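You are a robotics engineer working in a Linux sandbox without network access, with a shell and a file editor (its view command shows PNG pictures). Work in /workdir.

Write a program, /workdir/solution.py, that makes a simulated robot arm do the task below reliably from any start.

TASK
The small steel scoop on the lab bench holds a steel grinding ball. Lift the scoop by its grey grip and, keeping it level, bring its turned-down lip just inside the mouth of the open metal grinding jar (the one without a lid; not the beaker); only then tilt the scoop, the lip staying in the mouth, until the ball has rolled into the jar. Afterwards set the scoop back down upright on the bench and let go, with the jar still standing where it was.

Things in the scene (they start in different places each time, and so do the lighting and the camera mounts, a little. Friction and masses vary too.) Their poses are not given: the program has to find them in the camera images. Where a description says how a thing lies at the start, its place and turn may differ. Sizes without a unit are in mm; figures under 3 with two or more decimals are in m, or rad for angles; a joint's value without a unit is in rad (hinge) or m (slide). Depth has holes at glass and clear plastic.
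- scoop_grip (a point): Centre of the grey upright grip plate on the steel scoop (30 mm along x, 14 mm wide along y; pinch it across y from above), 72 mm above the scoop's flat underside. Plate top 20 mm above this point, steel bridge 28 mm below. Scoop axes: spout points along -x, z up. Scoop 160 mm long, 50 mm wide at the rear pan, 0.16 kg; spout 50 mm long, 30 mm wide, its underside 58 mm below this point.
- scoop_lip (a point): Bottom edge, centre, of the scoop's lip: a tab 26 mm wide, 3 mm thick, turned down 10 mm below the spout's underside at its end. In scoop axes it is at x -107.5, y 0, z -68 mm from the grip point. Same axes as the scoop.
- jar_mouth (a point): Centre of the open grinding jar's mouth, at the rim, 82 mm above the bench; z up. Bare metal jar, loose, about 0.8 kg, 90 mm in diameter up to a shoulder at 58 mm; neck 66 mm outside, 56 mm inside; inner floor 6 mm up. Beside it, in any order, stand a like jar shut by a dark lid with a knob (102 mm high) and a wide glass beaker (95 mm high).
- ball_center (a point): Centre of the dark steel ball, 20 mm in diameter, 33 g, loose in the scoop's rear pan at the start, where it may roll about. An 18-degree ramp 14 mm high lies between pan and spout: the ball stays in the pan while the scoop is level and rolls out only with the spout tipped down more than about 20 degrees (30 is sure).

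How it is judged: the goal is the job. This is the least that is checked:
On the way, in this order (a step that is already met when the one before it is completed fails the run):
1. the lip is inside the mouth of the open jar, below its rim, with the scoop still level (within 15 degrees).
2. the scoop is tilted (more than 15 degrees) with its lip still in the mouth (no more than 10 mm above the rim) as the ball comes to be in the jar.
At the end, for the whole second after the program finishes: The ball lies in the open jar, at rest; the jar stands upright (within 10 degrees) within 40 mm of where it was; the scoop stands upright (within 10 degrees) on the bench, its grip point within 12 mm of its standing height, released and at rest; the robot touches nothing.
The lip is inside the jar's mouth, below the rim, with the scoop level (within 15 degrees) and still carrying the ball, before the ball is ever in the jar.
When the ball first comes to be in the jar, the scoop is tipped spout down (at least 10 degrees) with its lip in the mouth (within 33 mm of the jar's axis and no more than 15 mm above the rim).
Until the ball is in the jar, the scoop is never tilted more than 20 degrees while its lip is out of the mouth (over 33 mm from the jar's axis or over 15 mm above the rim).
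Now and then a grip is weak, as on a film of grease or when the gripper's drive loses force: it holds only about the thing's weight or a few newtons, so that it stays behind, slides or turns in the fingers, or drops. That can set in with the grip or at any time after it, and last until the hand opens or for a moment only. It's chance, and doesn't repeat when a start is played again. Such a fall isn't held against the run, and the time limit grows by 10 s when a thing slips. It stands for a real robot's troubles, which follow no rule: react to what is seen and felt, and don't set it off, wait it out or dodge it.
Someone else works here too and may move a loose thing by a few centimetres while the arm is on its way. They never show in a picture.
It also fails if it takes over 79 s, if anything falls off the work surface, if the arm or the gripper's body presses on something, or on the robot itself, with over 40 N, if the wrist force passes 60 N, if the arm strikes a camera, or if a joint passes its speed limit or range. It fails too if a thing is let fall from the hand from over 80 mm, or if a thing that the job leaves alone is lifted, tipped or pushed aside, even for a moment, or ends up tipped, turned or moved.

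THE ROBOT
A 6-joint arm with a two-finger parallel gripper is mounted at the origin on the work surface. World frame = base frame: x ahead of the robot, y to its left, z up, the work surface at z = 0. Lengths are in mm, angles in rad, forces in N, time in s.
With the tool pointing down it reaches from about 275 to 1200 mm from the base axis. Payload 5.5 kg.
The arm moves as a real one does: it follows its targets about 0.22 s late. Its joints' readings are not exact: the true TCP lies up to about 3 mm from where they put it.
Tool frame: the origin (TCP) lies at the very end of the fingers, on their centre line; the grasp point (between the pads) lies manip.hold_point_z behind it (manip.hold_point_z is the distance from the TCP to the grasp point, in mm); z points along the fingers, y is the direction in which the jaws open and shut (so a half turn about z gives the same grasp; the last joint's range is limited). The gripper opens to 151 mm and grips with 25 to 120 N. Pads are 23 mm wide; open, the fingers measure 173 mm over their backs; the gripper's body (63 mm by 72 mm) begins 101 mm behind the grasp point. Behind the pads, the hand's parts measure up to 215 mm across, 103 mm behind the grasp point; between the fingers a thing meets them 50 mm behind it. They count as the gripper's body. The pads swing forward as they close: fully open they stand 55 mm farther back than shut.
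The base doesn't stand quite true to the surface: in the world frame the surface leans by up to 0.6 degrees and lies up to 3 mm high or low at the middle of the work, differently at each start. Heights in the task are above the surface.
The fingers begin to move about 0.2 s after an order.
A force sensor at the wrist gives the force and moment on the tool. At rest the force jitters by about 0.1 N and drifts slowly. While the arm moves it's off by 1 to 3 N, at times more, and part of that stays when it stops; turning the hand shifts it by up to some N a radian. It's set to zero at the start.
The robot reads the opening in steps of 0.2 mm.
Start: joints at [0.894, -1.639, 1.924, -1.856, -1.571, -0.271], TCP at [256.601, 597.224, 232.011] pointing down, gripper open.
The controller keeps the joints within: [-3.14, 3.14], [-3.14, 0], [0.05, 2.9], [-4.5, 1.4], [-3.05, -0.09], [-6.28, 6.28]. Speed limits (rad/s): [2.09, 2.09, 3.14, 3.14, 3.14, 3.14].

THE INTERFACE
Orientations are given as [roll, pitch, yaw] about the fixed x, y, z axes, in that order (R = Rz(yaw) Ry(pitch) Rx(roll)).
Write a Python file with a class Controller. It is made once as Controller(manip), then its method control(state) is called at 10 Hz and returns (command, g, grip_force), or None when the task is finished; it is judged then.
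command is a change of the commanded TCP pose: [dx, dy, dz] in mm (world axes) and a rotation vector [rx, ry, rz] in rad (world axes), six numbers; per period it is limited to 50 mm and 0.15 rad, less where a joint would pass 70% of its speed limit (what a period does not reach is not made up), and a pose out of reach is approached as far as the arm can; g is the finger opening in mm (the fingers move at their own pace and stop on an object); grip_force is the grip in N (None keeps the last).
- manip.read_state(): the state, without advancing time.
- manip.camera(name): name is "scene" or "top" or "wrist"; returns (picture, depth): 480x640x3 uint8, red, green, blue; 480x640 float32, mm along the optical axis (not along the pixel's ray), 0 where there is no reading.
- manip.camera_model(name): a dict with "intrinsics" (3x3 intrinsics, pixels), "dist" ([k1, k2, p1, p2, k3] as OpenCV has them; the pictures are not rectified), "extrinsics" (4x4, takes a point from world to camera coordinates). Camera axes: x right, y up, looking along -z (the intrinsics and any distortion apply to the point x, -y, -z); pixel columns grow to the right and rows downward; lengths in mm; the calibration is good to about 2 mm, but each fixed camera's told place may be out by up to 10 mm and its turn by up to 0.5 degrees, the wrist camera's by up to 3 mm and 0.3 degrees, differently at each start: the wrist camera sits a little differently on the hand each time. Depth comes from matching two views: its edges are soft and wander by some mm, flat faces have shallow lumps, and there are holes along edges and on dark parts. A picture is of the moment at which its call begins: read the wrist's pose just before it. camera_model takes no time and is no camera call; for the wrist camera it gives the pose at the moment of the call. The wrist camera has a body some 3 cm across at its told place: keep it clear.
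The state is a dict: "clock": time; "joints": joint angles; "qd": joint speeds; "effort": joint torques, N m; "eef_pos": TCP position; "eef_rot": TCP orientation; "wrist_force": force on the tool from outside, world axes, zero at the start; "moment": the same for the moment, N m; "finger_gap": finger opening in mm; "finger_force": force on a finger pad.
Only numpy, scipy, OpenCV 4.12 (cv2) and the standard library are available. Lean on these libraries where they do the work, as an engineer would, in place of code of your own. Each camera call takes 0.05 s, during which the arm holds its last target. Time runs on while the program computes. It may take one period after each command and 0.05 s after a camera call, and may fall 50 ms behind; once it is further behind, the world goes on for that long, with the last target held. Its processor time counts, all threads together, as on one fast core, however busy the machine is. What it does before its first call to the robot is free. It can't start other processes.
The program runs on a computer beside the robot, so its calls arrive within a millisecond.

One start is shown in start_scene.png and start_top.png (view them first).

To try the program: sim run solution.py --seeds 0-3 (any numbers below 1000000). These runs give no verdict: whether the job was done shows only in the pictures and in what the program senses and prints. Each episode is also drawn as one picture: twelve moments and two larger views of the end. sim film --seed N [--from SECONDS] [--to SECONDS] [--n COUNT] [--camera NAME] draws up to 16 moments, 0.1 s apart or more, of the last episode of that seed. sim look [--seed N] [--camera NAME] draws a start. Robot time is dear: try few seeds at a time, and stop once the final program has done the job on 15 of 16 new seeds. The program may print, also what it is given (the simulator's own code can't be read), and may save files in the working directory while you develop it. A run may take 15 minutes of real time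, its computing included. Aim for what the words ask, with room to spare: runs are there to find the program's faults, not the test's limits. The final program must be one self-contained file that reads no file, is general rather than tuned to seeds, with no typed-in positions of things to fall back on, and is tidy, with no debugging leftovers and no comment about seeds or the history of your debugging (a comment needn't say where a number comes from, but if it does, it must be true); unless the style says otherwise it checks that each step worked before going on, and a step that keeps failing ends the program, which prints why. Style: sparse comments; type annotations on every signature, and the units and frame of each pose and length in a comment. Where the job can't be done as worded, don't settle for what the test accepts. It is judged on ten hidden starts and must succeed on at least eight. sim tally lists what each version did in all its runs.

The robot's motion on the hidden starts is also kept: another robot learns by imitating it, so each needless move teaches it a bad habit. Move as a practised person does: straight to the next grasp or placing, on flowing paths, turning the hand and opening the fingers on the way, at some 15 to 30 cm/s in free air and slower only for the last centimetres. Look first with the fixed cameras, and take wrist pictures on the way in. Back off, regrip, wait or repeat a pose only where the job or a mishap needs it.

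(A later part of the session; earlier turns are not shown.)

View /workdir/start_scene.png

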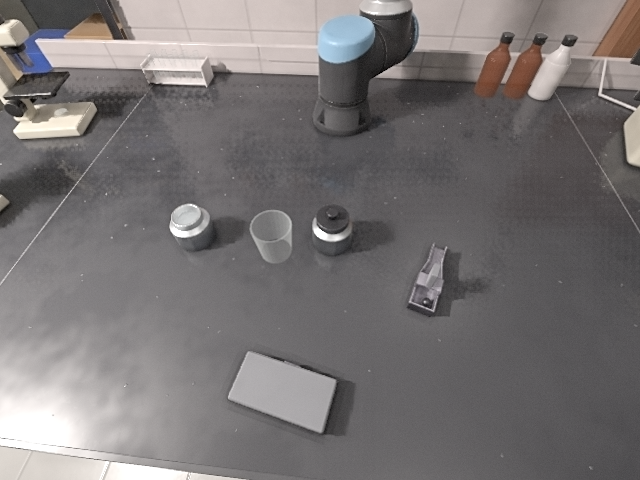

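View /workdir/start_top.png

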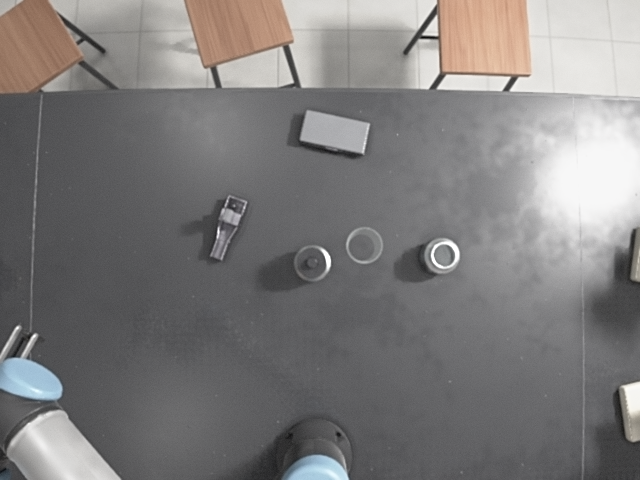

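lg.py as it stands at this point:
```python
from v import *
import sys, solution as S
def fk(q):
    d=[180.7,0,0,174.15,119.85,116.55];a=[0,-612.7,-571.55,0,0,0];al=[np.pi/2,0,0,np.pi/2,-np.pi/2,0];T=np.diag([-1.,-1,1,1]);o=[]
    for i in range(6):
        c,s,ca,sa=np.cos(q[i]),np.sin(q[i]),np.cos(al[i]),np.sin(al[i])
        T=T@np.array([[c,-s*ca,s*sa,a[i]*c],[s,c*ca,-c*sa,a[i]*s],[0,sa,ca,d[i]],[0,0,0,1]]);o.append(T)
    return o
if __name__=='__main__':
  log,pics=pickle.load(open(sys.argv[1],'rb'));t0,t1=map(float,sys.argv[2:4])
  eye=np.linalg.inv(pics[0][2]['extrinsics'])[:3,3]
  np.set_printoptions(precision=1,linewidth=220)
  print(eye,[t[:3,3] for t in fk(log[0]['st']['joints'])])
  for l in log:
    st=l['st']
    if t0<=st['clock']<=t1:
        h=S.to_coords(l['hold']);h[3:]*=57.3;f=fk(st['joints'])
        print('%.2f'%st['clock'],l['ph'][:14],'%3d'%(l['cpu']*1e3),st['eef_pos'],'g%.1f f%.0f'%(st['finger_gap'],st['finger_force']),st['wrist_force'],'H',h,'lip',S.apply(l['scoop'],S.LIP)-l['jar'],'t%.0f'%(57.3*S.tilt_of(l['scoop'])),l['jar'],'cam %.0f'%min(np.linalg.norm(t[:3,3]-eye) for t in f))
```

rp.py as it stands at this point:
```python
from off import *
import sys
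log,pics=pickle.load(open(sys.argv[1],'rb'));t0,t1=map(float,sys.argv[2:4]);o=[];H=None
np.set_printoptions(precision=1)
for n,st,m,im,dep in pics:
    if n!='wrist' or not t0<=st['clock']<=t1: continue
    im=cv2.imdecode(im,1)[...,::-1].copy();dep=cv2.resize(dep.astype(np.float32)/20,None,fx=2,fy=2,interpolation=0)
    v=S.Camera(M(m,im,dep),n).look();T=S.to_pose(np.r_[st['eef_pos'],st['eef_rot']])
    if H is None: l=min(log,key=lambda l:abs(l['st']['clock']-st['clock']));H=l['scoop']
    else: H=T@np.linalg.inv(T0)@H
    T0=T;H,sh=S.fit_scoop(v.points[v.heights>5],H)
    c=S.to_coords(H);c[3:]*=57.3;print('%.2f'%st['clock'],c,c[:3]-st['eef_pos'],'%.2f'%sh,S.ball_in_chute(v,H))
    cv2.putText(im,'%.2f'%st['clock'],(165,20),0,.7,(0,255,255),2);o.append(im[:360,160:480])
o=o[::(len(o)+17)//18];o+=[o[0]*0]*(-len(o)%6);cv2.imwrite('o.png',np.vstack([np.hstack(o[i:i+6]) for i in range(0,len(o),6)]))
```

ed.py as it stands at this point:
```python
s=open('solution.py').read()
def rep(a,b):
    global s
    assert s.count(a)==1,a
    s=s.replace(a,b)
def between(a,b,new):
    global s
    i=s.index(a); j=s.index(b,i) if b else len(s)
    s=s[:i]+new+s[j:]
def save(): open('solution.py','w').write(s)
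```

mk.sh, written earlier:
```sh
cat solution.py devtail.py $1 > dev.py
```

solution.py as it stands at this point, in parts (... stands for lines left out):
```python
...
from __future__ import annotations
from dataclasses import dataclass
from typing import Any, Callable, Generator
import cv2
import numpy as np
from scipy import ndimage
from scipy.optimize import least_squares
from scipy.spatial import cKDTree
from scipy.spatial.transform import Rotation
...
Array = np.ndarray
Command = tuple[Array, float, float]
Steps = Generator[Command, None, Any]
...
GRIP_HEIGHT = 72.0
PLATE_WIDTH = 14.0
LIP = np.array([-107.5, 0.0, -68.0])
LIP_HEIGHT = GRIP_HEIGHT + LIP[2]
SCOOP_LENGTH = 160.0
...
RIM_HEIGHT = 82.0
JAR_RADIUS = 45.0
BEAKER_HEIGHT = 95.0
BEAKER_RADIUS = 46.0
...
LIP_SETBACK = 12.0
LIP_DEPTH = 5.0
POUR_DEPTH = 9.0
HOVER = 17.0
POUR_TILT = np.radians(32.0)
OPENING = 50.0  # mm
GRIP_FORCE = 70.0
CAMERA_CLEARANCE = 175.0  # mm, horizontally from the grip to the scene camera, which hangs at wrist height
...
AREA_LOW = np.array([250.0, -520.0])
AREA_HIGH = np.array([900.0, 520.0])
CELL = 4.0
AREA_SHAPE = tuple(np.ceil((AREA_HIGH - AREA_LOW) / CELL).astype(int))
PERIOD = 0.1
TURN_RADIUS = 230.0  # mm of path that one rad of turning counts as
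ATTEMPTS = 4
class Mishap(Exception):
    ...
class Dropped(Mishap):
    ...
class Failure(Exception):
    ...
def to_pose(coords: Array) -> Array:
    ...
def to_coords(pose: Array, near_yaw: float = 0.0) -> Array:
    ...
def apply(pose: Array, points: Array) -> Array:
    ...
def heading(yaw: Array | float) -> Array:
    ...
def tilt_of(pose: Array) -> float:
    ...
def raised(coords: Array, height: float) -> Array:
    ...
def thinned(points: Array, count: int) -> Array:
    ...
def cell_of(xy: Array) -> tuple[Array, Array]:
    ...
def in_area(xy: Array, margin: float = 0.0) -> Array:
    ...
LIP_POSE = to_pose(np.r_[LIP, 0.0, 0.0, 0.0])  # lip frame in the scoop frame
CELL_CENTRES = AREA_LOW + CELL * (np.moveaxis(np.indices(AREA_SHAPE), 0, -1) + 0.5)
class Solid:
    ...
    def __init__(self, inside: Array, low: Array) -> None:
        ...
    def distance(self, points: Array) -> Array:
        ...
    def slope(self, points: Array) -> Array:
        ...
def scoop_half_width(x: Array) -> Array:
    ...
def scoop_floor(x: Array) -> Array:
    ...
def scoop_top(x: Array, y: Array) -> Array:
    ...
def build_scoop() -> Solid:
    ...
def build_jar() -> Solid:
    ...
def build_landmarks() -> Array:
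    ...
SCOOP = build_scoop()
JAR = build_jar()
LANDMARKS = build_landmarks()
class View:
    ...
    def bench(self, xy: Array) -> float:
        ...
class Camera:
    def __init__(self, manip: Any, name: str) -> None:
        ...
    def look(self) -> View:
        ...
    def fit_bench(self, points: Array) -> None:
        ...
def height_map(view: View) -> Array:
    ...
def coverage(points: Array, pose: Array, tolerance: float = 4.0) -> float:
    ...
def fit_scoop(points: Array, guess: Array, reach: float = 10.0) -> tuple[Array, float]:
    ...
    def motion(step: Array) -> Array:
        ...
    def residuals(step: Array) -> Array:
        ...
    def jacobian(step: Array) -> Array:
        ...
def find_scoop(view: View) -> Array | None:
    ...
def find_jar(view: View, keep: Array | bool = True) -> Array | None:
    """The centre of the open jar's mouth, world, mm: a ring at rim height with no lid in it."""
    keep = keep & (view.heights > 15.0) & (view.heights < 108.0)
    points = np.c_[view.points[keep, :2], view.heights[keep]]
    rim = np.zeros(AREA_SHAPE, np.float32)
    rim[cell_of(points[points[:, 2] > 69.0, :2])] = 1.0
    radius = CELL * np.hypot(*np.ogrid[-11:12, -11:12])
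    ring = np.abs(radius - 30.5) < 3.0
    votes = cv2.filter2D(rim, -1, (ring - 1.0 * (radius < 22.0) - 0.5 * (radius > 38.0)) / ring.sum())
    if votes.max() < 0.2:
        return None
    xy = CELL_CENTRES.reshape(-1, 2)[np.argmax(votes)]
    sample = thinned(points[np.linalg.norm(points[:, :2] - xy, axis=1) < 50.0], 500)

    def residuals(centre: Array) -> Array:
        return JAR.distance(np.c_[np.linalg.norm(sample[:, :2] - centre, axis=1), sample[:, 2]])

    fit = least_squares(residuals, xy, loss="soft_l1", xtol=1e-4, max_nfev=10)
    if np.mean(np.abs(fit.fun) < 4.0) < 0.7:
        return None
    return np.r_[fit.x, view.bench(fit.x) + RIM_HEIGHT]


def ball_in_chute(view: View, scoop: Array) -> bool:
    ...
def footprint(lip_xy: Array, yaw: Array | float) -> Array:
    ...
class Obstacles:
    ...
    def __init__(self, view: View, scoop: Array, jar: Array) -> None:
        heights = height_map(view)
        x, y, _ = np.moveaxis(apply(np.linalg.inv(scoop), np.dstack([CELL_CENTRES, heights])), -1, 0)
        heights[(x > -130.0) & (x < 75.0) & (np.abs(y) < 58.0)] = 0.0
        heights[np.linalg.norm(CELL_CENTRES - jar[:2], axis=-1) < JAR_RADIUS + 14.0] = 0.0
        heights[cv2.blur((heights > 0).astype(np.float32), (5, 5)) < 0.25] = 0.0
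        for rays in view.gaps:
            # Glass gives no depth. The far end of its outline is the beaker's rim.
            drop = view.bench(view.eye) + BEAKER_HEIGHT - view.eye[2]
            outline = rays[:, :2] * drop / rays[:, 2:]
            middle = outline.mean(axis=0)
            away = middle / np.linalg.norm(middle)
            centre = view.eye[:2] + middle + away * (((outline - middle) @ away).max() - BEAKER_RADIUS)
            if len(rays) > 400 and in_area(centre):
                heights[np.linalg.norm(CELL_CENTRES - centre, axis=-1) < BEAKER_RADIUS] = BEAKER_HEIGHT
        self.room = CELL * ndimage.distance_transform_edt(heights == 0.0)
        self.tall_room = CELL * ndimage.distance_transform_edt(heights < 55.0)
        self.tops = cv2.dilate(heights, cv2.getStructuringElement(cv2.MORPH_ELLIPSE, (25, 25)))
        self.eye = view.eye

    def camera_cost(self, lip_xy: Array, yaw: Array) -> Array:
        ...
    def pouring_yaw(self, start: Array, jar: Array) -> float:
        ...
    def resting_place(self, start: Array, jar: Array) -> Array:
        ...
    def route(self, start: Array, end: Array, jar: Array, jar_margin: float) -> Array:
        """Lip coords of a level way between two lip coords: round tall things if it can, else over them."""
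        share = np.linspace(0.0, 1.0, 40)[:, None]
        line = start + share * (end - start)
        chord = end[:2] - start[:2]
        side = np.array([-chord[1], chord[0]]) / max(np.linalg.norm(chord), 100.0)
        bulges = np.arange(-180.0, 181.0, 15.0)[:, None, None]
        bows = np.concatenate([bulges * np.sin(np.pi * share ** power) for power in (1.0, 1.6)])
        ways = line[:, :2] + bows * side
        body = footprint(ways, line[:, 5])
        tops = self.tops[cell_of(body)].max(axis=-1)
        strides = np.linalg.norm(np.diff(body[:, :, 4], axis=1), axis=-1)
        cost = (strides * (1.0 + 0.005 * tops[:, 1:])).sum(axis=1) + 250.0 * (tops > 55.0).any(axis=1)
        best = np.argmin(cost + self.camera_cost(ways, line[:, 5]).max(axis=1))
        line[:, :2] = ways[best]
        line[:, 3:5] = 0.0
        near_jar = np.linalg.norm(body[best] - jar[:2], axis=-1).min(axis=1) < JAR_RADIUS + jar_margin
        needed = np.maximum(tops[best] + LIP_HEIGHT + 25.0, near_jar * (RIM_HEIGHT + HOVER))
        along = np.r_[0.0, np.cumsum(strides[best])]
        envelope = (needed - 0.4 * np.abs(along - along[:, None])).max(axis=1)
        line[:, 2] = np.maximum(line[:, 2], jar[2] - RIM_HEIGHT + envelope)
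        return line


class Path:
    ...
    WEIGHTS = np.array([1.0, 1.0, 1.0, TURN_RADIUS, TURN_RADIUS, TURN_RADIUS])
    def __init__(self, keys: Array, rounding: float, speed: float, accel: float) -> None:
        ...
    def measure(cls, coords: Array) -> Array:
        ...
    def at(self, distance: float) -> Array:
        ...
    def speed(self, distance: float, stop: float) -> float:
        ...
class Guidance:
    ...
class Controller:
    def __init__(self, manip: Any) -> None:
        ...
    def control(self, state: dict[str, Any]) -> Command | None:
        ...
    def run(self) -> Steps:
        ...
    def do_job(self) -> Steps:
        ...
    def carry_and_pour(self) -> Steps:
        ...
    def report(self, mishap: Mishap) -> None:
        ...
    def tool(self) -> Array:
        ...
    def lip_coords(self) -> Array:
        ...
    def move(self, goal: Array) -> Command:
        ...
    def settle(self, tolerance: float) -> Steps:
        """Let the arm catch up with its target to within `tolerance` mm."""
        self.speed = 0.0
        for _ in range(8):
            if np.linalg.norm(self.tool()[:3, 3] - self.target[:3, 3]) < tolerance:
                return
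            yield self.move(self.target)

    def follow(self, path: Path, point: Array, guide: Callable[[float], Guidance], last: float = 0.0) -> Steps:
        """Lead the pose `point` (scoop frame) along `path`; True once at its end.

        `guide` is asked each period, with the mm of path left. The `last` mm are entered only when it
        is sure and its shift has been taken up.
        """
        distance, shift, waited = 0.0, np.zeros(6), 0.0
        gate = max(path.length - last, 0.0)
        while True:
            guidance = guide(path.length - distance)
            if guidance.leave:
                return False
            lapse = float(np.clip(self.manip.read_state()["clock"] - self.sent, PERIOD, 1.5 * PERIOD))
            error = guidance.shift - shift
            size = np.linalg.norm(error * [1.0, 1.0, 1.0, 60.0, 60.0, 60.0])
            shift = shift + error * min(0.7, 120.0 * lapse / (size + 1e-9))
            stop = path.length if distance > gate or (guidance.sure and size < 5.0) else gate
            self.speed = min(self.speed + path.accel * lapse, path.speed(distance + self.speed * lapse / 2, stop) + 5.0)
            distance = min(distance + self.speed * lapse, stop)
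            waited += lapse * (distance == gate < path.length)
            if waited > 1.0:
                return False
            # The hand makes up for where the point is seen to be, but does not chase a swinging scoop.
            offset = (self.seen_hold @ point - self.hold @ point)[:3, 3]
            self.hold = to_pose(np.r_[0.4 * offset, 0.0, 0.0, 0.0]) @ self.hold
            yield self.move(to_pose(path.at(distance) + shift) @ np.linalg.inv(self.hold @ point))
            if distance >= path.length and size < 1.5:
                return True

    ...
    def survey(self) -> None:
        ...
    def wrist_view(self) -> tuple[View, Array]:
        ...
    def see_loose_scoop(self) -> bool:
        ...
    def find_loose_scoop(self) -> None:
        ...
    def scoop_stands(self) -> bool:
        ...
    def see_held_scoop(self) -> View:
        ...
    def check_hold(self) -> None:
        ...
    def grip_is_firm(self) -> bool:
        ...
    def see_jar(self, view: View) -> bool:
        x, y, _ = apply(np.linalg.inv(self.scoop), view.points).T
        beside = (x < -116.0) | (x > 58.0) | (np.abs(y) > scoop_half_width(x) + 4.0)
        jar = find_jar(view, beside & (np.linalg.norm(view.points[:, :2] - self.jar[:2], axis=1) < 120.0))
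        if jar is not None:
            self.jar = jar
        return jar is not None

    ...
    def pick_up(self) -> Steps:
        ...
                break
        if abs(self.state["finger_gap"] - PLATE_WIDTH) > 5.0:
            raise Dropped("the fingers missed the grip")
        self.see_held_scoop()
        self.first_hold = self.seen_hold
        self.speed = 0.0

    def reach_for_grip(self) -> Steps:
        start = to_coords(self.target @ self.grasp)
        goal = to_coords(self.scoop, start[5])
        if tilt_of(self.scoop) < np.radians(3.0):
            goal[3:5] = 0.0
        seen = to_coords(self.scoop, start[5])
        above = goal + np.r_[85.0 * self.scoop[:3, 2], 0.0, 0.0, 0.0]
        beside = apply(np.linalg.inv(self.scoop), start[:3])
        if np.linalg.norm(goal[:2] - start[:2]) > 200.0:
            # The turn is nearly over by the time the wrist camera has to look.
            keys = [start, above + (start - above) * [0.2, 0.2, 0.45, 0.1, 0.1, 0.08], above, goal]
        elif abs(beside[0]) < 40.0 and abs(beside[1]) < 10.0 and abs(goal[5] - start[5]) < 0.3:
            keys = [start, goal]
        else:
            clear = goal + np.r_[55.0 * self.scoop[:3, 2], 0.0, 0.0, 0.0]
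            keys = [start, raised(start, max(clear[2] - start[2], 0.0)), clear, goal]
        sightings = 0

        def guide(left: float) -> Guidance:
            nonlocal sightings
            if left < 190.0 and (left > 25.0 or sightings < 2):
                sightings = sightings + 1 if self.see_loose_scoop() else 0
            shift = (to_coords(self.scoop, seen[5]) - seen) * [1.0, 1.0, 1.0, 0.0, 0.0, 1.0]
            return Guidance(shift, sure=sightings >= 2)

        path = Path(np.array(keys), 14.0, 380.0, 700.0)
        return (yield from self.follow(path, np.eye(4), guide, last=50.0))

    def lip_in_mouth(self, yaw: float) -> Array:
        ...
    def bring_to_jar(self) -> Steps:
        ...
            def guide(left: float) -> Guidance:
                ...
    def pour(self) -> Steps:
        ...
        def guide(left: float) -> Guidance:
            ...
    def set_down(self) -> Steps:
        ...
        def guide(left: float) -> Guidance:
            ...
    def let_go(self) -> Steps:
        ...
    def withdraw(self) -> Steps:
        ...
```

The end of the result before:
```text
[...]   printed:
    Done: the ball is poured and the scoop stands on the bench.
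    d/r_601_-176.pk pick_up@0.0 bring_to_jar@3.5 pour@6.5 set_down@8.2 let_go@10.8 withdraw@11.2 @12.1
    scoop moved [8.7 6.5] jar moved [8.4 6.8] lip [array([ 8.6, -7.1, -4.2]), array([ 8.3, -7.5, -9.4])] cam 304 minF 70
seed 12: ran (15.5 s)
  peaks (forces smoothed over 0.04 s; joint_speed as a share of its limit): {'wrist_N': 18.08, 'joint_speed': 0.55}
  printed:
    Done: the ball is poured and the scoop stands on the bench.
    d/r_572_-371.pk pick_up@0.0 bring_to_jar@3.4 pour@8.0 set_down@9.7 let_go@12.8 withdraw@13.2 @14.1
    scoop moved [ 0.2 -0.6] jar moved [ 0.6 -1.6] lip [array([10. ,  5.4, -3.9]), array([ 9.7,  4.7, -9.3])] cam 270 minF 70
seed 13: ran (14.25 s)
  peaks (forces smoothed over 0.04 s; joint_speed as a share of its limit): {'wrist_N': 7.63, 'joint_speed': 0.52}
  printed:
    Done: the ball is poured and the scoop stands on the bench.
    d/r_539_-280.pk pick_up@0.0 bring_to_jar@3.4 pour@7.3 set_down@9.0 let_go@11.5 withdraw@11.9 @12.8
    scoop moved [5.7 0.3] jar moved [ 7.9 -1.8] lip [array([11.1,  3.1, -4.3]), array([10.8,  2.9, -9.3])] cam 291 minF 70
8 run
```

```bash
cd /workdir; python3 lg.py d/r_572_-371.pk 2 19 | cut -c1-200; python3 rp.py d/r_572_-371.pk 7.2 10.2 >/dev/null
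```

View /workdir/o.png

```text
[967.2  59.4 598.2] [array([  0. ,   0. , 180.7]), array([-26. , -32.4, 792. ]), array([317.4, 395.1, 631. ]), array([181.7, 504.2, 631. ]), array([256.7, 597.6, 631. ]), array([256.7, 597.6, 514.5])]
2.00 pick_up/reach_  64 [468.7 372.8 152.4] g49.9 f0 [ 0.7 -0.6  1.3] H [0. 0. 0. 0. 0. 0.] lip [-189.3  723.8  -77.2] t1 [ 572.5 -371.8   81.6] cam 574
2.15 pick_up/reach_  72 [481.5 359.7 126.8] g49.9 f0 [ 0.9 -0.4  0.4] H [0. 0. 0. 0. 0. 0.] lip [-189.2  723.4  -77. ] t1 [ 572.5 -371.8   81.6] cam 569
2.30 pick_up/reach_   2 [487.3 353.9 100.2] g49.9 f0 [ 0.8 -1.3 -1.2] H [0. 0. 0. 0. 0. 0.] lip [-189.2  723.4  -77. ] t1 [ 572.5 -371.8   81.6] cam 570
2.40 pick_up/reach_   4 [489.2 352.5  86.2] g49.9 f0 [ 0.8 -0.6 -1.2] H [0. 0. 0. 0. 0. 0.] lip [-189.2  723.4  -77. ] t1 [ 572.5 -371.8   81.6] cam 571
2.50 pick_up/reach_   3 [490.2 351.9  75. ] g49.9 f0 [ 0.5 -1.  -0.7] H [0. 0. 0. 0. 0. 0.] lip [-189.2  723.4  -77. ] t1 [ 572.5 -371.8   81.6] cam 573
2.60 pick_up/reach_   1 [490.9 351.7  66.9] g49.9 f0 [ 0.1  0.1 -0.6] H [0. 0. 0. 0. 0. 0.] lip [-189.2  723.4  -77. ] t1 [ 572.5 -371.8   81.6] cam 575
2.70 pick_up/reach_   2 [491.2 351.6  61.2] g49.9 f0 [-0.   0.3 -0.7] H [0. 0. 0. 0. 0. 0.] lip [-189.2  723.4  -77. ] t1 [ 572.5 -371.8   81.6] cam 576
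2.80 pick_up   1 [491.4 351.5  57.9] g49.9 f0 [-0.1  0.  -0.6] H [0. 0. 0. 0. 0. 0.] lip [-189.2  723.4  -77. ] t1 [ 572.5 -371.8   81.6] cam 576
2.90 pick_up  78 [491.6 351.5  56.1] g49.9 f0 [ 0.2 -0.1 -0.1] H [0. 0. 0. 0. 0. 0.] lip [-189.1  722.9  -81.3] t1 [ 572.4 -371.4   85.8] cam 577
3.05 pick_up  11 [491.7 351.5  55.1] g43.6 f0 [ 0.2 -0.1 -0.2] H [0. 0. 0. 0. 0. 0.] lip [-189.1  722.9  -81.3] t1 [ 572.4 -371.4   85.8] cam 577
3.15 pick_up   1 [491.7 351.5  54.8] g27.6 f0 [ 0.  -0.1  0. ] H [0. 0. 0. 0. 0. 0.] lip [-189.1  722.9  -81.3] t1 [ 572.4 -371.4   85.8] cam 577
3.25 pick_up   1 [491.9 351.5  54.9] g12.5 f44 [-2.4 -2.9 15.1] H [0. 0. 0. 0. 0. 0.] lip [-189.1  722.9  -81.3] t1 [ 572.4 -371.4   85.8] cam 577
3.35 bring_to_jar/f 104 [492.3 351.7  55.3] g11.5 f70 [-1.1 -0.6  7.9] H [ 0.2 -1.9 -0.4  1.4  3.1  0. ] lip [-188.3  722.6  -81.2] t0 [ 572.4 -371.4   85.8] cam 577
3.55 bring_to_jar/f  38 [492.2 351.7  55.3] g11.5 f70 [-0.2  0.9  0.6] H [ 0.4 -1.7 -0.5  0.9  3.1 -0. ] lip [-188.2  722.3  -81.1] t0 [ 572.4 -371.4   85.8] cam 577
3.70 bring_to_jar/f  83 [492.8 351.2  58.5] g11.5 f70 [-0.2  0.1 -2.2] H [ 0.3 -1.7 -0.1  1.   2.8  0. ] lip [-188.   721.9  -76.9] t0 [ 572.4 -371.4   85.8] cam 572
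3.85 bring_to_jar/f  64 [495.9 348.9  68.7] g11.5 f70 [-0.6  2.8 -1.5] H [ 0.4 -1.9 -0.2  1.   2.8 -0.2] lip [-185.8  720.1  -64.4] t2 [ 572.4 -371.4   85.8] cam 559
4.00 bring_to_jar/f  91 [504.1 332.5  75.4] g11.5 f70 [-0.1  2.4 -0.2] H [ 0.4 -1.7 -0.2  0.9  2.7 -0.1] lip [-178.2  702.4  -56.2] t2 [ 572.4 -371.4   85.8] cam 549
4.15 bring_to_jar/f  43 [517.2 305.7  77.5] g11.5 f70 [-1.1  1.4 -2.4] H [ 0.4 -2.3 -0.1  0.6  2.7 -0.8] lip [-165.3  674.2  -53.5] t3 [ 572.4 -371.4   85.8] cam 528
4.30 bring_to_jar/f  81 [533.6 275.7  77.9] g11.5 f70 [-0.8  1.6 -1.5] H [ 0.4 -1.9 -0.1  0.6  2.7 -0.2] lip [-148.8  641.4  -52.9] t3 [ 572.4 -371.4   85.8] cam 500
4.45 bring_to_jar/f  68 [551.8 245.2  77.9] g11.5 f70 [-0.   0.9 -1.1] H [ 0.3 -1.5 -0.2  0.8  2.9  0.1] lip [-130.8  608.5  -52.7] t3 [ 572.4 -371.4   85.8] cam 471
4.60 bring_to_jar/f  60 [571.4 215.3  77.8] g11.5 f70 [-0.7  0.6 -1.3] H [ 0.3 -1.7 -0.   0.5  2.7 -0.3] lip [-110.7  576.3  -52.9] t3 [ 572.4 -371.4   85.8] cam 442
4.75 bring_to_jar/f  63 [592.  185.8  78. ] g11.5 f70 [-0.7  0.5 -2.8] H [ 0.3 -1.3 -0.   0.5  2.7  0. ] lip [-90.  544.3 -52.6] t3 [ 572.4 -371.4   85.8] cam 414
4.90 bring_to_jar/f  64 [612.9 156.9  81.8] g11.5 f70 [-0.6  0.9 -2.5] H [ 0.3 -2.  -0.   0.9  2.7 -0.3] lip [-68.8 513.5 -48.8] t3 [ 572.4 -371.4   85.8] cam 385
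5.05 bring_to_jar/f  61 [633.5 129.1  91.2] g11.5 f70 [-0.5  0.9 -1.9] H [ 0.3 -1.9 -0.1  0.7  2.7 -0.3] lip [-47.9 483.4 -39.5] t3 [ 572.4 -371.4   85.8] cam 357
5.20 bring_to_jar/f  55 [653.5 101.8 102.8] g11.5 f70 [-1.1  1.5 -1.8] H [ 0.3 -1.8 -0.1  0.8  2.7 -0.1] lip [-27.5 453.9 -27.9] t3 [ 572.4 -371.4   85.8] cam 331
5.35 bring_to_jar/f  59 [673.4  73.3 109.7] g11.5 f70 [-0.4  0.8 -1.4] H [ 0.3 -1.7 -0.1  0.8  2.7 -0.1] lip [ -7.2 423.2 -21. ] t3 [ 572.4 -371.4   85.8] cam 307
5.50 bring_to_jar/f  50 [692.4  43.4 112.3] g11.5 f70 [-0.   0.9 -1.6] H [ 0.3 -2.1 -0.2  1.   2.8 -0.3] lip [ 12.3 391.2 -18.4] t3 [ 572.4 -371.4   85.8] cam 288
5.65 bring_to_jar/f  44 [709.8  12.3 113.2] g11.5 f70 [-0.   0.9 -2.3] H [ 0.3 -2.1 -0.1  0.8  2.7 -0.4] lip [ 30.1 357.6 -17.5] t3 [ 572.4 -371.4   85.8] cam 275
5.80 bring_to_jar/f  65 [724.4 -20.4 113.5] g11.5 f70 [ 0.1  1.2 -1.2] H [ 0.3 -2.3 -0.2  1.1  2.8 -0.4] lip [ 45.3 322.7 -17.1] t3 [ 572.4 -371.4   85.8] cam 269
5.95 bring_to_jar/f  67 [735.3 -54.4 113.7] g11.5 f70 [ 1.   0.6 -1.8] H [ 0.4 -2.3 -0.1  0.9  2.7 -0.5] lip [ 57.1 286.4 -17. ] t3 [ 572.4 -371.4   85.8] cam 272
6.10 bring_to_jar/f  94 [741.7 -89.4 113.6] g11.5 f70 [ 0.7  0.3 -0.2] H [ 0.4 -2.2 -0.1  1.2  2.6 -0.4] lip [ 64.2 249.3 -17.3] t3 [ 572.4 -371.4   85.8] cam 283
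6.25 bring_to_jar/f  80 [ 743.1 -125.2  112.7] g11.5 f70 [-0.3  1.3 -1.8] H [ 0.4 -1.5  0.   0.3  2.6 -0.2] lip [ 66.6 210.6 -18.2] t3 [ 572.4 -371.4   85.8] cam 303
6.40 bring_to_jar/f  62 [ 739.9 -160.1  114.7] g11.5 f70 [ 0.8  0.3 -3.2] H [ 0.4 -1.6 -0.   1.   2.6  0.1] lip [ 64.  173.6 -16.1] t3 [ 572.4 -371.4   85.8] cam 327
6.55 bring_to_jar/f  75 [ 733.  -193.8  123.2] g11.5 f70 [-0.7  1.  -2.7] H [ 0.3 -1.9 -0.1  0.7  2.7 -0.5] lip [ 57.5 138.4  -7.5] t3 [ 572.4 -371.4   85.8] cam 353
6.70 bring_to_jar/f  60 [ 723.3 -226.6  135.1] g11.5 f70 [ 0.1  0.9 -0.5] H [ 0.7 -1.5 -0.2  0.8  2.8  0. ] lip [ 48.9 103.3   4.3] t3 [ 572.4 -371.4   85.8] cam 381
6.85 bring_to_jar/f  69 [ 711.  -259.3  143.3] g11.5 f70 [ 0.2  0.1 -0.6] H [ 0.4 -1.6 -0.1  0.6  2.6 -0.2] lip [37.3 68.8 12.4] t3 [ 572.4 -371.4   85.8] cam 413
7.00 bring_to_jar/f  48 [ 700.6 -283.2  146.4] g11.5 f70 [-0.   0.1 -1.3] H [ 0.5 -1.8 -0.1  0.9  2.7 -0.1] lip [27.4 43.8 15.6] t3 [ 572.4 -371.4   85.8] cam 437
7.15 bring_to_jar/f  45 [ 693.2 -299.1  147.2] g11.5 f70 [-0.9 -0.7 -1.5] H [ 0.4 -2.5 -0.2  1.1  2.8 -0.5] lip [19.5 29.2 15.8] t3 [ 573.  -373.3   86.5] cam 454
7.30 bring_to_jar/f  52 [ 688.5 -308.9  147.1] g11.5 f70 [-0.3 -0.6 -1.2] H [ 0.5 -2.1 -0.1  1.1  2.7 -0.3] lip [15.5 18.9 15.5] t3 [ 572.8 -373.4   86.6] cam 465
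7.45 bring_to_jar/f  45 [ 686.  -315.5  145.6] g11.5 f70 [ 0.3 -0.4 -0.2] H [ 0.5 -1.6 -0.1  1.   2.7  0.1] lip [13.6 12.1 14.1] t3 [ 572.5 -373.7   86.6] cam 472
7.60 bring_to_jar/f  64 [ 684.5 -319.5  138.2] g11.5 f70 [ 0.3 -0.3 -1.2] H [ 0.6 -1.8 -0.1  0.8  2.7 -0.2] lip [11.9  7.8  6.6] t3 [ 572.7 -373.6   86.7] cam 477
7.75 bring_to_jar/s   1 [ 683.6 -321.3  133.3] g11.5 f70 [-0.1  0.  -1.2] H [ 0.6 -1.8 -0.1  0.8  2.7 -0.2] lip [11.9  7.8  6.6] t3 [ 572.7 -373.6   86.7] cam 479
7.85 bring_to_jar/s   1 [ 683.5 -321.8  130.5] g11.5 f70 [ 0.2 -0.1 -1.6] H [ 0.6 -1.8 -0.1  0.8  2.7 -0.2] lip [11.9  7.8  6.6] t3 [ 572.7 -373.6   86.7] cam 480
7.95 pour/follow 109 [ 683.3 -321.9  128.3] g11.5 f70 [ 0.   0.  -1.6] H [ 0.4 -2.5 -0.1  0.6  2.7 -0.9] lip [10.   5.4 -3.9] t3 [ 573.2 -373.4   86.6] cam 481
8.15 pour/follow  43 [ 683.3 -322.1  126.9] g11.5 f70 [ 0.6  0.3 -1.8] H [ 0.3 -1.9 -0.   0.8  2.6 -0.3] lip [10.1  5.  -5. ] t3 [ 573.2 -373.4   86.6] cam 481
8.30 pour/follow  34 [ 682.3 -322.5  128.8] g11.5 f70 [ 1.1  0.1 -2.1] H [ 0.5 -1.8 -0.2  1.1  2.7 -0.1] lip [10.2  5.2 -5.5] t2 [ 573.2 -373.4   86.6] cam 490
8.45 pour/follow  43 [ 679.7 -323.7  133.9] g11.5 f70 [ 1.   0.9 -1.7] H [ 0.5 -1.9 -0.2  1.1  2.8 -0.1] lip [10.1  5.1 -6.1] t2 [ 573.2 -373.4   86.6] cam 511
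8.60 pour/follow  40 [ 676.  -325.4  140.3] g11.5 f70 [ 0.4 -0.1 -1.7] H [ 0.3 -1.9 -0.   0.8  2.7 -0.2] lip [ 9.9  4.8 -6.8] t6 [ 573.2 -373.4   86.6] cam 539
8.75 pour/follow  38 [ 671.7 -327.4  147. ] g11.5 f70 [ 1.   1.  -1.8] H [ 0.4 -1.8 -0.1  0.8  2.7 -0.3] lip [ 9.7  5.1 -7.5] t10 [ 573.2 -373.4   86.6] cam 569
8.90 pour/follow  58 [ 666.7 -329.6  153.5] g11.5 f70 [ 0.3 -0.2 -1.1] H [ 0.5 -2.3 -0.4  1.3  2.9 -0.2] lip [ 9.5  5.1 -8.1] t14 [ 573.2 -373.4   86.6] cam 592
9.05 pour/follow  39 [ 661.3 -332.   159.7] g11.5 f70 [ 1.2  0.5 -0.9] H [ 0.8 -0.   0.2 -0.4  2.6  0.4] lip [10.4  4.7 -8.6] t19 [ 573.2 -373.4   86.6] cam 615
9.20 pour/follow  62 [ 655.6 -334.5  165.3] g11.5 f70 [-0.4 -0.6 -1.6] H [ 0.5 -2.3 -0.1  1.   2.8 -0.1] lip [ 9.7  4.9 -9.1] t23 [ 573.2 -373.4   86.6] cam 639
9.35 pour/follow  38 [ 651.4 -336.5  169.3] g11.5 f70 [-0.3 -0.  -1.3] H [ 0.3 -1.6 -0.1  0.5  2.9  0.1] lip [ 9.7  4.3 -9.2] t26 [ 573.2 -373.4   86.6] cam 655
9.50 pour/follow  53 [ 648.6 -337.7  171.8] g11.5 f70 [-0.1  0.1 -0.9] H [ 0.2 -2.1 -0.1  1.   2.8 -0.1] lip [ 9.7  4.7 -9.3] t28 [ 573.2 -373.4   86.6] cam 666
9.65 set_down/follo 106 [ 647.3 -338.3  173. ] g11.5 f70 [-0.   0.3 -1.2] H [ 0.2 -1.3 -0.2  0.6  2.9  0.3] lip [10.   4.4 -9.3] t29 [ 573.2 -373.4   86.6] cam 671
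9.85 set_down/follo  31 [ 646.9 -338.3  173.6] g11.5 f70 [-1.1 -0.4 -1.9] H [ 0.1 -1.2 -0.   0.9  2.8  0.6] lip [10.1  4.5 -9.2] t29 [ 573.2 -373.4   86.6] cam 673
10.00 set_down/follo  54 [ 649.1 -337.3  175.2] g11.5 f70 [-1.4 -0.7 -1. ] H [ 0.6 -1.8 -0.3  0.6  2.9  0. ] lip [10.2  4.9 -5.5] t27 [ 573.2 -373.4   86.6] cam 664
10.15 set_down/follo  32 [ 654.5 -334.4  174.6] g11.5 f70 [-2.2 -0.4 -0.8] H [ 0.5 -2.1 -0.2  0.9  2.9 -0.2] lip [ 9.6  5.7 -1. ] t23 [ 573.2 -373.4   86.6] cam 641
10.30 set_down/follo  46 [ 662.6 -330.4  170.4] g11.5 f70 [-0.4 -0.8 -1.4] H [ 0.3 -2.7 -0.2  0.8  2.8 -0.6] lip [8.8 5.9 4.3] t17 [ 573.2 -373.4   86.6] cam 604
10.45 set_down/follo  39 [ 671.1 -326.5  164.3] g11.5 f70 [ 0.2  0.2 -1. ] H [ 0.4 -2.3 -0.1  0.6  2.8 -0.3] lip [ 8.6  5.6 10.7] t9 [ 573.2 -373.4   86.6] cam 563
10.60 set_down/follo  53 [ 678.2 -323.7  159.4] g11.5 f70 [-0.5  0.2 -1. ] H [ 0.  -1.9 -0.   0.4  2.7 -0.2] lip [ 9.7  5.2 16.5] t3 [ 573.2 -373.4   86.6] cam 520
10.75 set_down/follo  54 [ 689.5 -320.9  156.3] g11.5 f70 [-1.  -0.9 -1.4] H [ 0.2 -1.5 -0.   0.3  2.7  0.1] lip [18.1  6.2 20.5] t1 [ 573.2 -373.4   86.6] cam 487
10.90 set_down/follo  60 [ 711.1 -316.6  155.1] g11.5 f70 [-0.7  0.8 -1.1] H [ 0.4 -1.8 -0.1  0.5  2.8  0.1] lip [38.7  9.8 22.3] t2 [ 573.2 -373.4   86.6] cam 461
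11.05 set_down/follo  58 [ 734.4 -311.9  151.3] g11.5 f70 [ 1.5 -0.2 -0.5] H [ 0.4 -2.1 -0.1  0.6  2.7 -0.1] lip [61.8 14.6 19.3] t3 [ 573.2 -373.4   86.6] cam 442
11.20 set_down/follo  41 [ 749.7 -308.5  141.6] g11.5 f70 [ 1.3 -0.5 -0.1] H [ 0.5 -1.9 -0.2  0.4  2.8 -0.1] lip [76.9 17.8 10. ] t3 [ 573.2 -373.4   86.6] cam 432
11.35 set_down/follo  56 [ 756.  -307.2  121.5] g11.5 f70 [-0.1  0.8 -1.2] H [ 0.4 -2.4 -0.1  0.5  2.8 -0.6] lip [ 82.8  19.6 -10. ] t3 [ 573.2 -373.4   86.6] cam 430
11.50 set_down/follo  58 [ 757.6 -306.7   98.1] g11.5 f70 [-0.1 -0.3 -2. ] H [ 0.4 -2.  -0.2  0.6  2.7 -0.2] lip [ 84.7  19.9 -33.5] t3 [ 573.2 -373.4   86.6] cam 434
11.65 set_down/follo  38 [ 758.  -306.6   81.3] g11.5 f70 [ 0.2 -0.2 -1.3] H [ 0.4 -1.1 -0.1 -0.   2.8  0.1] lip [ 85.1  19.7 -50.2] t3 [ 573.2 -373.4   86.6] cam 438
11.80 set_down/follo  58 [ 758.2 -306.6   70.3] g11.5 f70 [-0.2  0.2 -1.9] H [ 0.3 -1.9 -0.1  0.8  2.7 -0.2] lip [ 85.1  20.2 -61.2] t3 [ 573.2 -373.4   86.6] cam 441
11.95 set_down/settl   1 [ 758.2 -306.5   63.6] g11.5 f70 [-0.1  0.2 -1.5] H [ 0.3 -1.9 -0.1  0.8  2.7 -0.2] lip [ 85.1  20.2 -61.2] t3 [ 573.2 -373.4   86.6] cam 443
12.05 set_down/settl   1 [ 758.5 -306.8   61.8] g11.5 f72 [-2.2  0.1  9.6] H [ 0.3 -1.9 -0.1  0.8  2.7 -0.2] lip [ 85.1  20.2 -61.2] t3 [ 573.2 -373.4   86.6] cam 443
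12.15 set_down/settl   0 [ 759.1 -307.2   61.4] g11.5 f73 [-3.1  0.1 14.2] H [ 0.3 -1.9 -0.1  0.8  2.7 -0.2] lip [ 85.1  20.2 -61.2] t3 [ 573.2 -373.4   86.6] cam 443
12.25 set_down/settl   1 [ 759.3 -307.4   61.3] g11.5 f73 [-3.7  0.1 15.9] H [ 0.3 -1.9 -0.1  0.8  2.7 -0.2] lip [ 85.1  20.2 -61.2] t3 [ 573.2 -373.4   86.6] cam 443
12.35 set_down/settl   1 [ 759.4 -307.5   61.2] g11.5 f73 [-3.8  0.2 16.7] H [ 0.3 -1.9 -0.1  0.8  2.7 -0.2] lip [ 85.1  20.2 -61.2] t3 [ 573.2 -373.4   86.6] cam 443
12.45 set_down/settl   1 [ 759.4 -307.5   61.2] g11.5 f73 [-4.   0.1 17.1] H [ 0.3 -1.9 -0.1  0.8  2.7 -0.2] lip [ 85.1  20.2 -61.2] t3 [ 573.2 -373.4   86.6] cam 443
12.55 set_down/settl   0 [ 759.5 -307.5   61.1] g11.5 f74 [-4.2  0.2 17.4] H [ 0.3 -1.9 -0.1  0.8  2.7 -0.2] lip [ 85.1  20.2 -61.2] t3 [ 573.2 -373.4   86.6] cam 443
12.65 set_down/settl   1 [ 759.4 -307.5   61.1] g11.5 f74 [-4.2  0.2 17.5] H [ 0.3 -1.9 -0.1  0.8  2.7 -0.2] lip [ 85.1  20.2 -61.2] t3 [ 573.2 -373.4   86.6] cam 443
12.75 let_go   1 [ 759.5 -307.5   61.1] g11.5 f74 [-4.3  0.2 17.6] H [ 0.3 -1.9 -0.1  0.8  2.7 -0.2] lip [ 85.1  20.2 -61.2] t3 [ 573.2 -373.4   86.6] cam 443
12.85 let_go   1 [ 759.5 -307.6   61.1] g11.5 f74 [-4.4  0.3 17.6] H [ 0.3 -1.9 -0.1  0.8  2.7 -0.2] lip [ 85.1  20.2 -61.2] t3 [ 573.2 -373.4   86.6] cam 444
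12.95 let_go   1 [ 759.5 -307.5   61.2] g11.5 f74 [-4.3  0.2 17.6] H [ 0.3 -1.9 -0.1  0.8  2.7 -0.2] lip [ 85.1  20.2 -61.2] t3 [ 573.2 -373.4   86.6] cam 443
13.05 let_go   1 [ 758.6 -306.8   59.8] g25.7 f0 [ 0.   0.2 -0.2] H [ 0.3 -1.9 -0.1  0.8  2.7 -0.2] lip [ 85.1  20.2 -61.2] t3 [ 573.2 -373.4   86.6] cam 444
13.15 withdraw/follo   4 [ 758.4 -306.7   59.4] g41.9 f0 [-0.1  0.2  0.2] H [0. 0. 0. 0. 0. 0.] lip [ 85.1  20.2 -61.2] t3 [ 573.2 -373.4   86.6] cam 444
13.25 withdraw/follo   2 [ 758.4 -306.7   59.6] g49.9 f0 [ 0.1 -0.1 -0.3] H [0. 0. 0. 0. 0. 0.] lip [ 85.1  20.2 -61.2] t3 [ 573.2 -373.4   86.6] cam 444
13.35 withdraw/follo   1 [ 758.2 -306.6   62.2] g49.9 f0 [ 0.4  0.3 -1.1] H [0. 0. 0. 0. 0. 0.] lip [ 85.1  20.2 -61.2] t3 [ 573.2 -373.4   86.6] cam 443
13.45 withdraw/follo   2 [ 758.2 -306.6   69.6] g49.9 f0 [-0.   0.1 -1.3] H [0. 0. 0. 0. 0. 0.] lip [ 85.1  20.2 -61.2] t3 [ 573.2 -373.4   86.6] cam 441
13.55 withdraw/follo   2 [ 758.4 -306.7   81.5] g49.9 f0 [ 0.1 -0.4  0. ] H [0. 0. 0. 0. 0. 0.] lip [ 85.1  20.2 -61.2] t3 [ 573.2 -373.4   86.6] cam 438
13.65 withdraw/follo   2 [ 758.6 -306.9   93.8] g49.9 f0 [-0.5 -0.1  0. ] H [0. 0. 0. 0. 0. 0.] lip [ 85.1  20.2 -61.2] t3 [ 573.2 -373.4   86.6] cam 434
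13.75 withdraw/follo   2 [ 758.7 -306.9  103.9] g49.9 f0 [ 0.5 -0.4  0.7] H [0. 0. 0. 0. 0. 0.] lip [ 85.1  20.2 -61.2] t3 [ 573.2 -373.4   86.6] cam 432
13.85 withdraw/follo   2 [ 758.6 -306.8  111.7] g49.9 f0 [-0.  -0.2  0.9] H [0. 0. 0. 0. 0. 0.] lip [ 85.1  20.2 -61.2] t3 [ 573.2 -373.4   86.6] cam 430
13.95 withdraw/follo   2 [ 758.6 -306.8  117.3] g49.9 f0 [ 0.1 -0.   0.7] H [0. 0. 0. 0. 0. 0.] lip [ 85.1  20.2 -61.2] t3 [ 573.2 -373.4   86.6] cam 429
14.05   87 [ 758.6 -306.8  120.8] g49.9 f0 [0.3 0.  0.6] H [0. 0. 0. 0. 0. 0.] lip [ 87.8  18.2 -77.9] t0 [ 573.2 -373.4   86.6] cam 429
```

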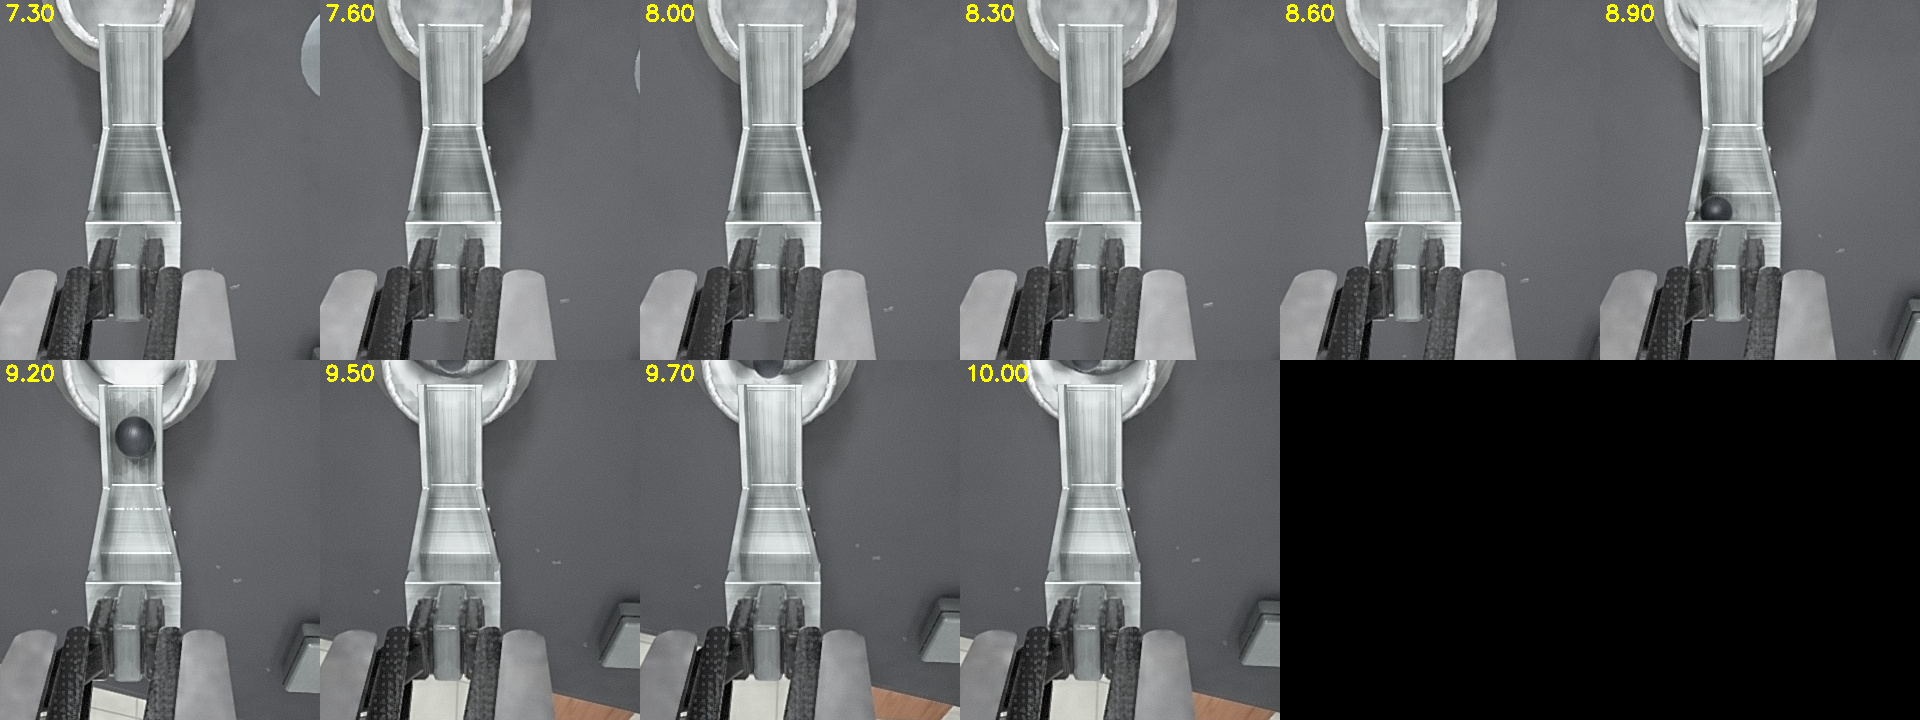

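```bash
cd /workdir; python3 - <<'E'
from ed import *
rep('''        goal = to_coords(self.scoop, start[5])
        if tilt_of(self.scoop) < np.radians(3.0):
            goal[3:5] = 0.0
        seen = to_coords(self.scoop, start[5])
        above = goal + np.r_[85.0 * self.scoop[:3, 2], 0.0, 0.0, 0.0]
''','''        goal = self.grip_coords(start[5])
        up = np.r_[to_pose(goal)[:3, 2], 0.0, 0.0, 0.0]
        above = goal + 85.0 * up
''')
rep("clear = goal + np.r_[55.0 * self.scoop[:3, 2], 0.0, 0.0, 0.0]","clear = goal + 55.0 * up")
rep('''            shift = (to_coords(self.scoop, seen[5]) - seen) * [1.0, 1.0, 1.0, 0.0, 0.0, 1.0]
            return Guidance(shift, sure''','''            return Guidance(self.grip_coords(goal[5]) - goal, sure''')
rep('''    def reach_for_grip''','''    def grip_coords(self, near_yaw: float) -> Array:
        coords = to_coords(self.scoop, near_yaw)
        if tilt_of(self.scoop) < np.radians(6.0):
            coords[3:5] = 0.0
        return coords

    def reach_for_grip''')
rep("(25, 25)))","(31, 31)))")
rep("+ 250.0 * (tops > 55.0).any(axis=1)","+ 25.0 * (tops > 55.0).sum(axis=1)")
rep("waited > 1.0","waited > 0.7")
rep('''    if np.mean(np.abs(fit.fun) < 4.0) < 0.7:''','''    lidded = np.count_nonzero(sample[:, 2] > RIM_HEIGHT + 5.0) > 0.15 * np.count_nonzero(sample[:, 2] > 69.0)
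    if lidded or np.mean(np.abs(fit.fun) < 4.0) < 0.7:''')
rep('''        if jar is not None:
            self.jar = jar
        return jar is not None
''','''        if jar is None or np.linalg.norm(jar - self.jar) > 75.0:
            return False
        self.jar = jar
        return True
''')
rep('''            if np.linalg.norm(self.tool()[:3, 3] - self.target[:3, 3]) < tolerance:
                return
''','''            if np.linalg.norm(self.tool()[:3, 3] - self.target[:3, 3]) < tolerance:
                return
            if np.abs(self.state["qd"]).max() < 0.004:
                return
''')
save()
E
cat > drop.py <<'E'

_D=Controller
class Controller(_D):
    fired=None
    def control(s,st):
        c=super().control(st)
        if c is None: return c
        key=int(s.log[0]['jar'][0]); lip=apply(s.scoop,LIP)-s.jar; d=np.linalg.norm(lip[:2])
        trig={527:s.ph=='bring_to_jar' and d<250, 410:s.ph=='pour', 473:s.ph=='pour' and tilt_of(s.scoop)>.2, 538:s.ph=='set_down' and d>30, 439:s.ph=='bring_to_jar' and d<130,601:s.ph=='set_down'}.get(key)
        if trig and s.fired is None: s.fired=st['clock']; print('DROP',s.fired,lip)
        if s.fired is not None and st['clock']<s.fired+.45: return c[0],15.5,c[2]
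        return c
E
sh mk.sh drop.py; sim run dev.py --seeds 6-11 | cut -c1-250
```

```text
seed 6: ran (18.7 s)
  peaks (forces smoothed over 0.04 s; joint_speed as a share of its limit): {'wrist_N': 9.23, 'joint_speed': 0.55}
  printed:
    DROP 5.95 [120.66591389 185.59878887 -14.65712536]
    6.4 s: the scoop is out of the hand.
    Stopped: the scoop is empty, but the ball was not seen to roll into the jar.
    d/r_527_-308.pk pick_up@0.0 bring_to_jar@3.6 settle@6.4 let_go@6.8 pick_up@7.2 bring_to_jar@8.9 pour@11.3 set_down@13.1 let_go@15.9 withdraw@16.4 @17.2
    scoop moved [0.7 3.4] jar moved [-4. -0.] lip [array([ 9.5,  7. , -4. ]), array([ 9.6,  6.4, -9.3])] cam 237 minF 0
seed 7: ran (10.25 s)
  peaks (forces smoothed over 0.04 s; joint_speed as a share of its limit): {'wrist_N': 9.21, 'joint_speed': 0.51}
  printed:
    DROP 6.45 [10.77789206  3.67054731 -4.05812968]
    7.1 s: the scoop is out of the hand.
    Stopped: the scoop is not to be seen standing anywhere.
    d/r_410_-78.pk pick_up@0.0 bring_to_jar@3.5 pour@6.5 settle@7.1 let_go@7.5 withdraw@7.8 @8.7
    scoop moved [ 6.6 -7.8] jar moved [ 9.6 -4.7] lip [array([10.8,  3.7, -4.1]), array([10.6,  3.3, -7.7])] cam 368 minF 0
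seed 8: ran (10.3 s)
  peaks (forces smoothed over 0.04 s; joint_speed as a share of its limit): {'wrist_N': 11.38, 'joint_speed': 0.56}
  printed:
    DROP 6.8 [11.82906449  0.22040303 -6.74947015]
    7.2 s: the scoop is out of the hand.
    Stopped: the scoop is not to be seen standing anywhere.
    d/r_473_-49.pk pick_up@0.0 bring_to_jar@3.5 pour@6.0 settle@7.2 let_go@7.5 withdraw@7.9 @8.8
    scoop moved [-5.4  0.6] jar moved [-4.5  5.3] lip [array([12. , -0.2, -4.4]), array([ 10.6,  -0.5, -10.3])] cam 394 minF 0
seed 9: ran (19.95 s)
  peaks (forces smoothed over 0.04 s; joint_speed as a share of its limit): {'wrist_N': 9.94, 'joint_speed': 0.55}
  printed:
    5.5 s: the scoop slips in the fingers.
    DROP 5.5 [ 91.12092831 188.80457885 -24.61165331]
    6.0 s: the scoop is out of the hand.
    Done: the ball is poured and the scoop stands on the bench.
    d/r_538_-250.pk pick_up@0.0 bring_to_jar@3.6 set_down@5.5 settle@6.0 let_go@6.5 pick_up@6.8 bring_to_jar@8.4 pour@12.4 set_down@14.2 let_go@17.2 withdraw@17.6 @18.5
    scoop moved [ 9.  -3.7] jar moved [ 7.3 -3.3] lip [array([ 2.4, 12. , -4.3]), array([ 2.6, 11.2, -9.2])] cam 228 minF 0
seed 10: ran (19.8 s)
  peaks (forces smoothed over 0.04 s; joint_speed as a share of its limit): {'wrist_N': 9.53, 'joint_speed': 0.54}
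  printed:
    DROP 7.0 [108.3753678   68.48548335   2.40029137]
    7.5 s: the scoop is out of the hand.
    Done: the ball is poured and the scoop stands on the bench.
    d/r_439_-232.pk pick_up@0.0 bring_to_jar@3.4 settle@7.5 let_go@7.8 pick_up@8.2 bring_to_jar@9.9 pour@12.5 set_down@14.3 let_go@17.1 withdraw@17.4 @18.4
    scoop moved [ 0.6 -8.1] jar moved [  4.6 -10.1] lip [array([ 9.5,  7.5, -4.5]), array([10.3,  6.3, -8.9])] cam 263 minF 0
seed 11: ran (13.45 s)
  peaks (forces smoothed over 0.04 s; joint_speed as a share of its limit): {'wrist_N': 9.59, 'joint_speed': 0.48}
  printed:
    DROP 8.45 [ 9.00295324 -7.36407146 -9.61362652]
    9.4 s: the scoop is out of the hand.
    Stopped: the scoop is not to be seen standing anywhere.
    d/r_601_-176.pk pick_up@0.0 bring_to_jar@3.5 pour@6.8 set_down@8.4 settle@9.4 let_go@9.8 withdraw@10.2 @11.9
    scoop moved [8.8 6.4] jar moved [8. 7.] lip [array([ 9.2, -8. , -4.4]), array([ 9.5, -7.4, -9.6])] cam 304 minF 0
seed 6 drawn, picture: /workdir/pics/film_29_6.png
seed 7 drawn, picture: /workdir/pics/film_29_7.png
seed 8 drawn, picture: /workdir/pics/film_29_8.png
seed 9 drawn, picture: /workdir/pics/film_29_9.png
seed 10 drawn, picture: /workdir/pics/film_29_10.png
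seed 11 drawn, picture: /workdir/pics/film_29_11.png
6 run
```

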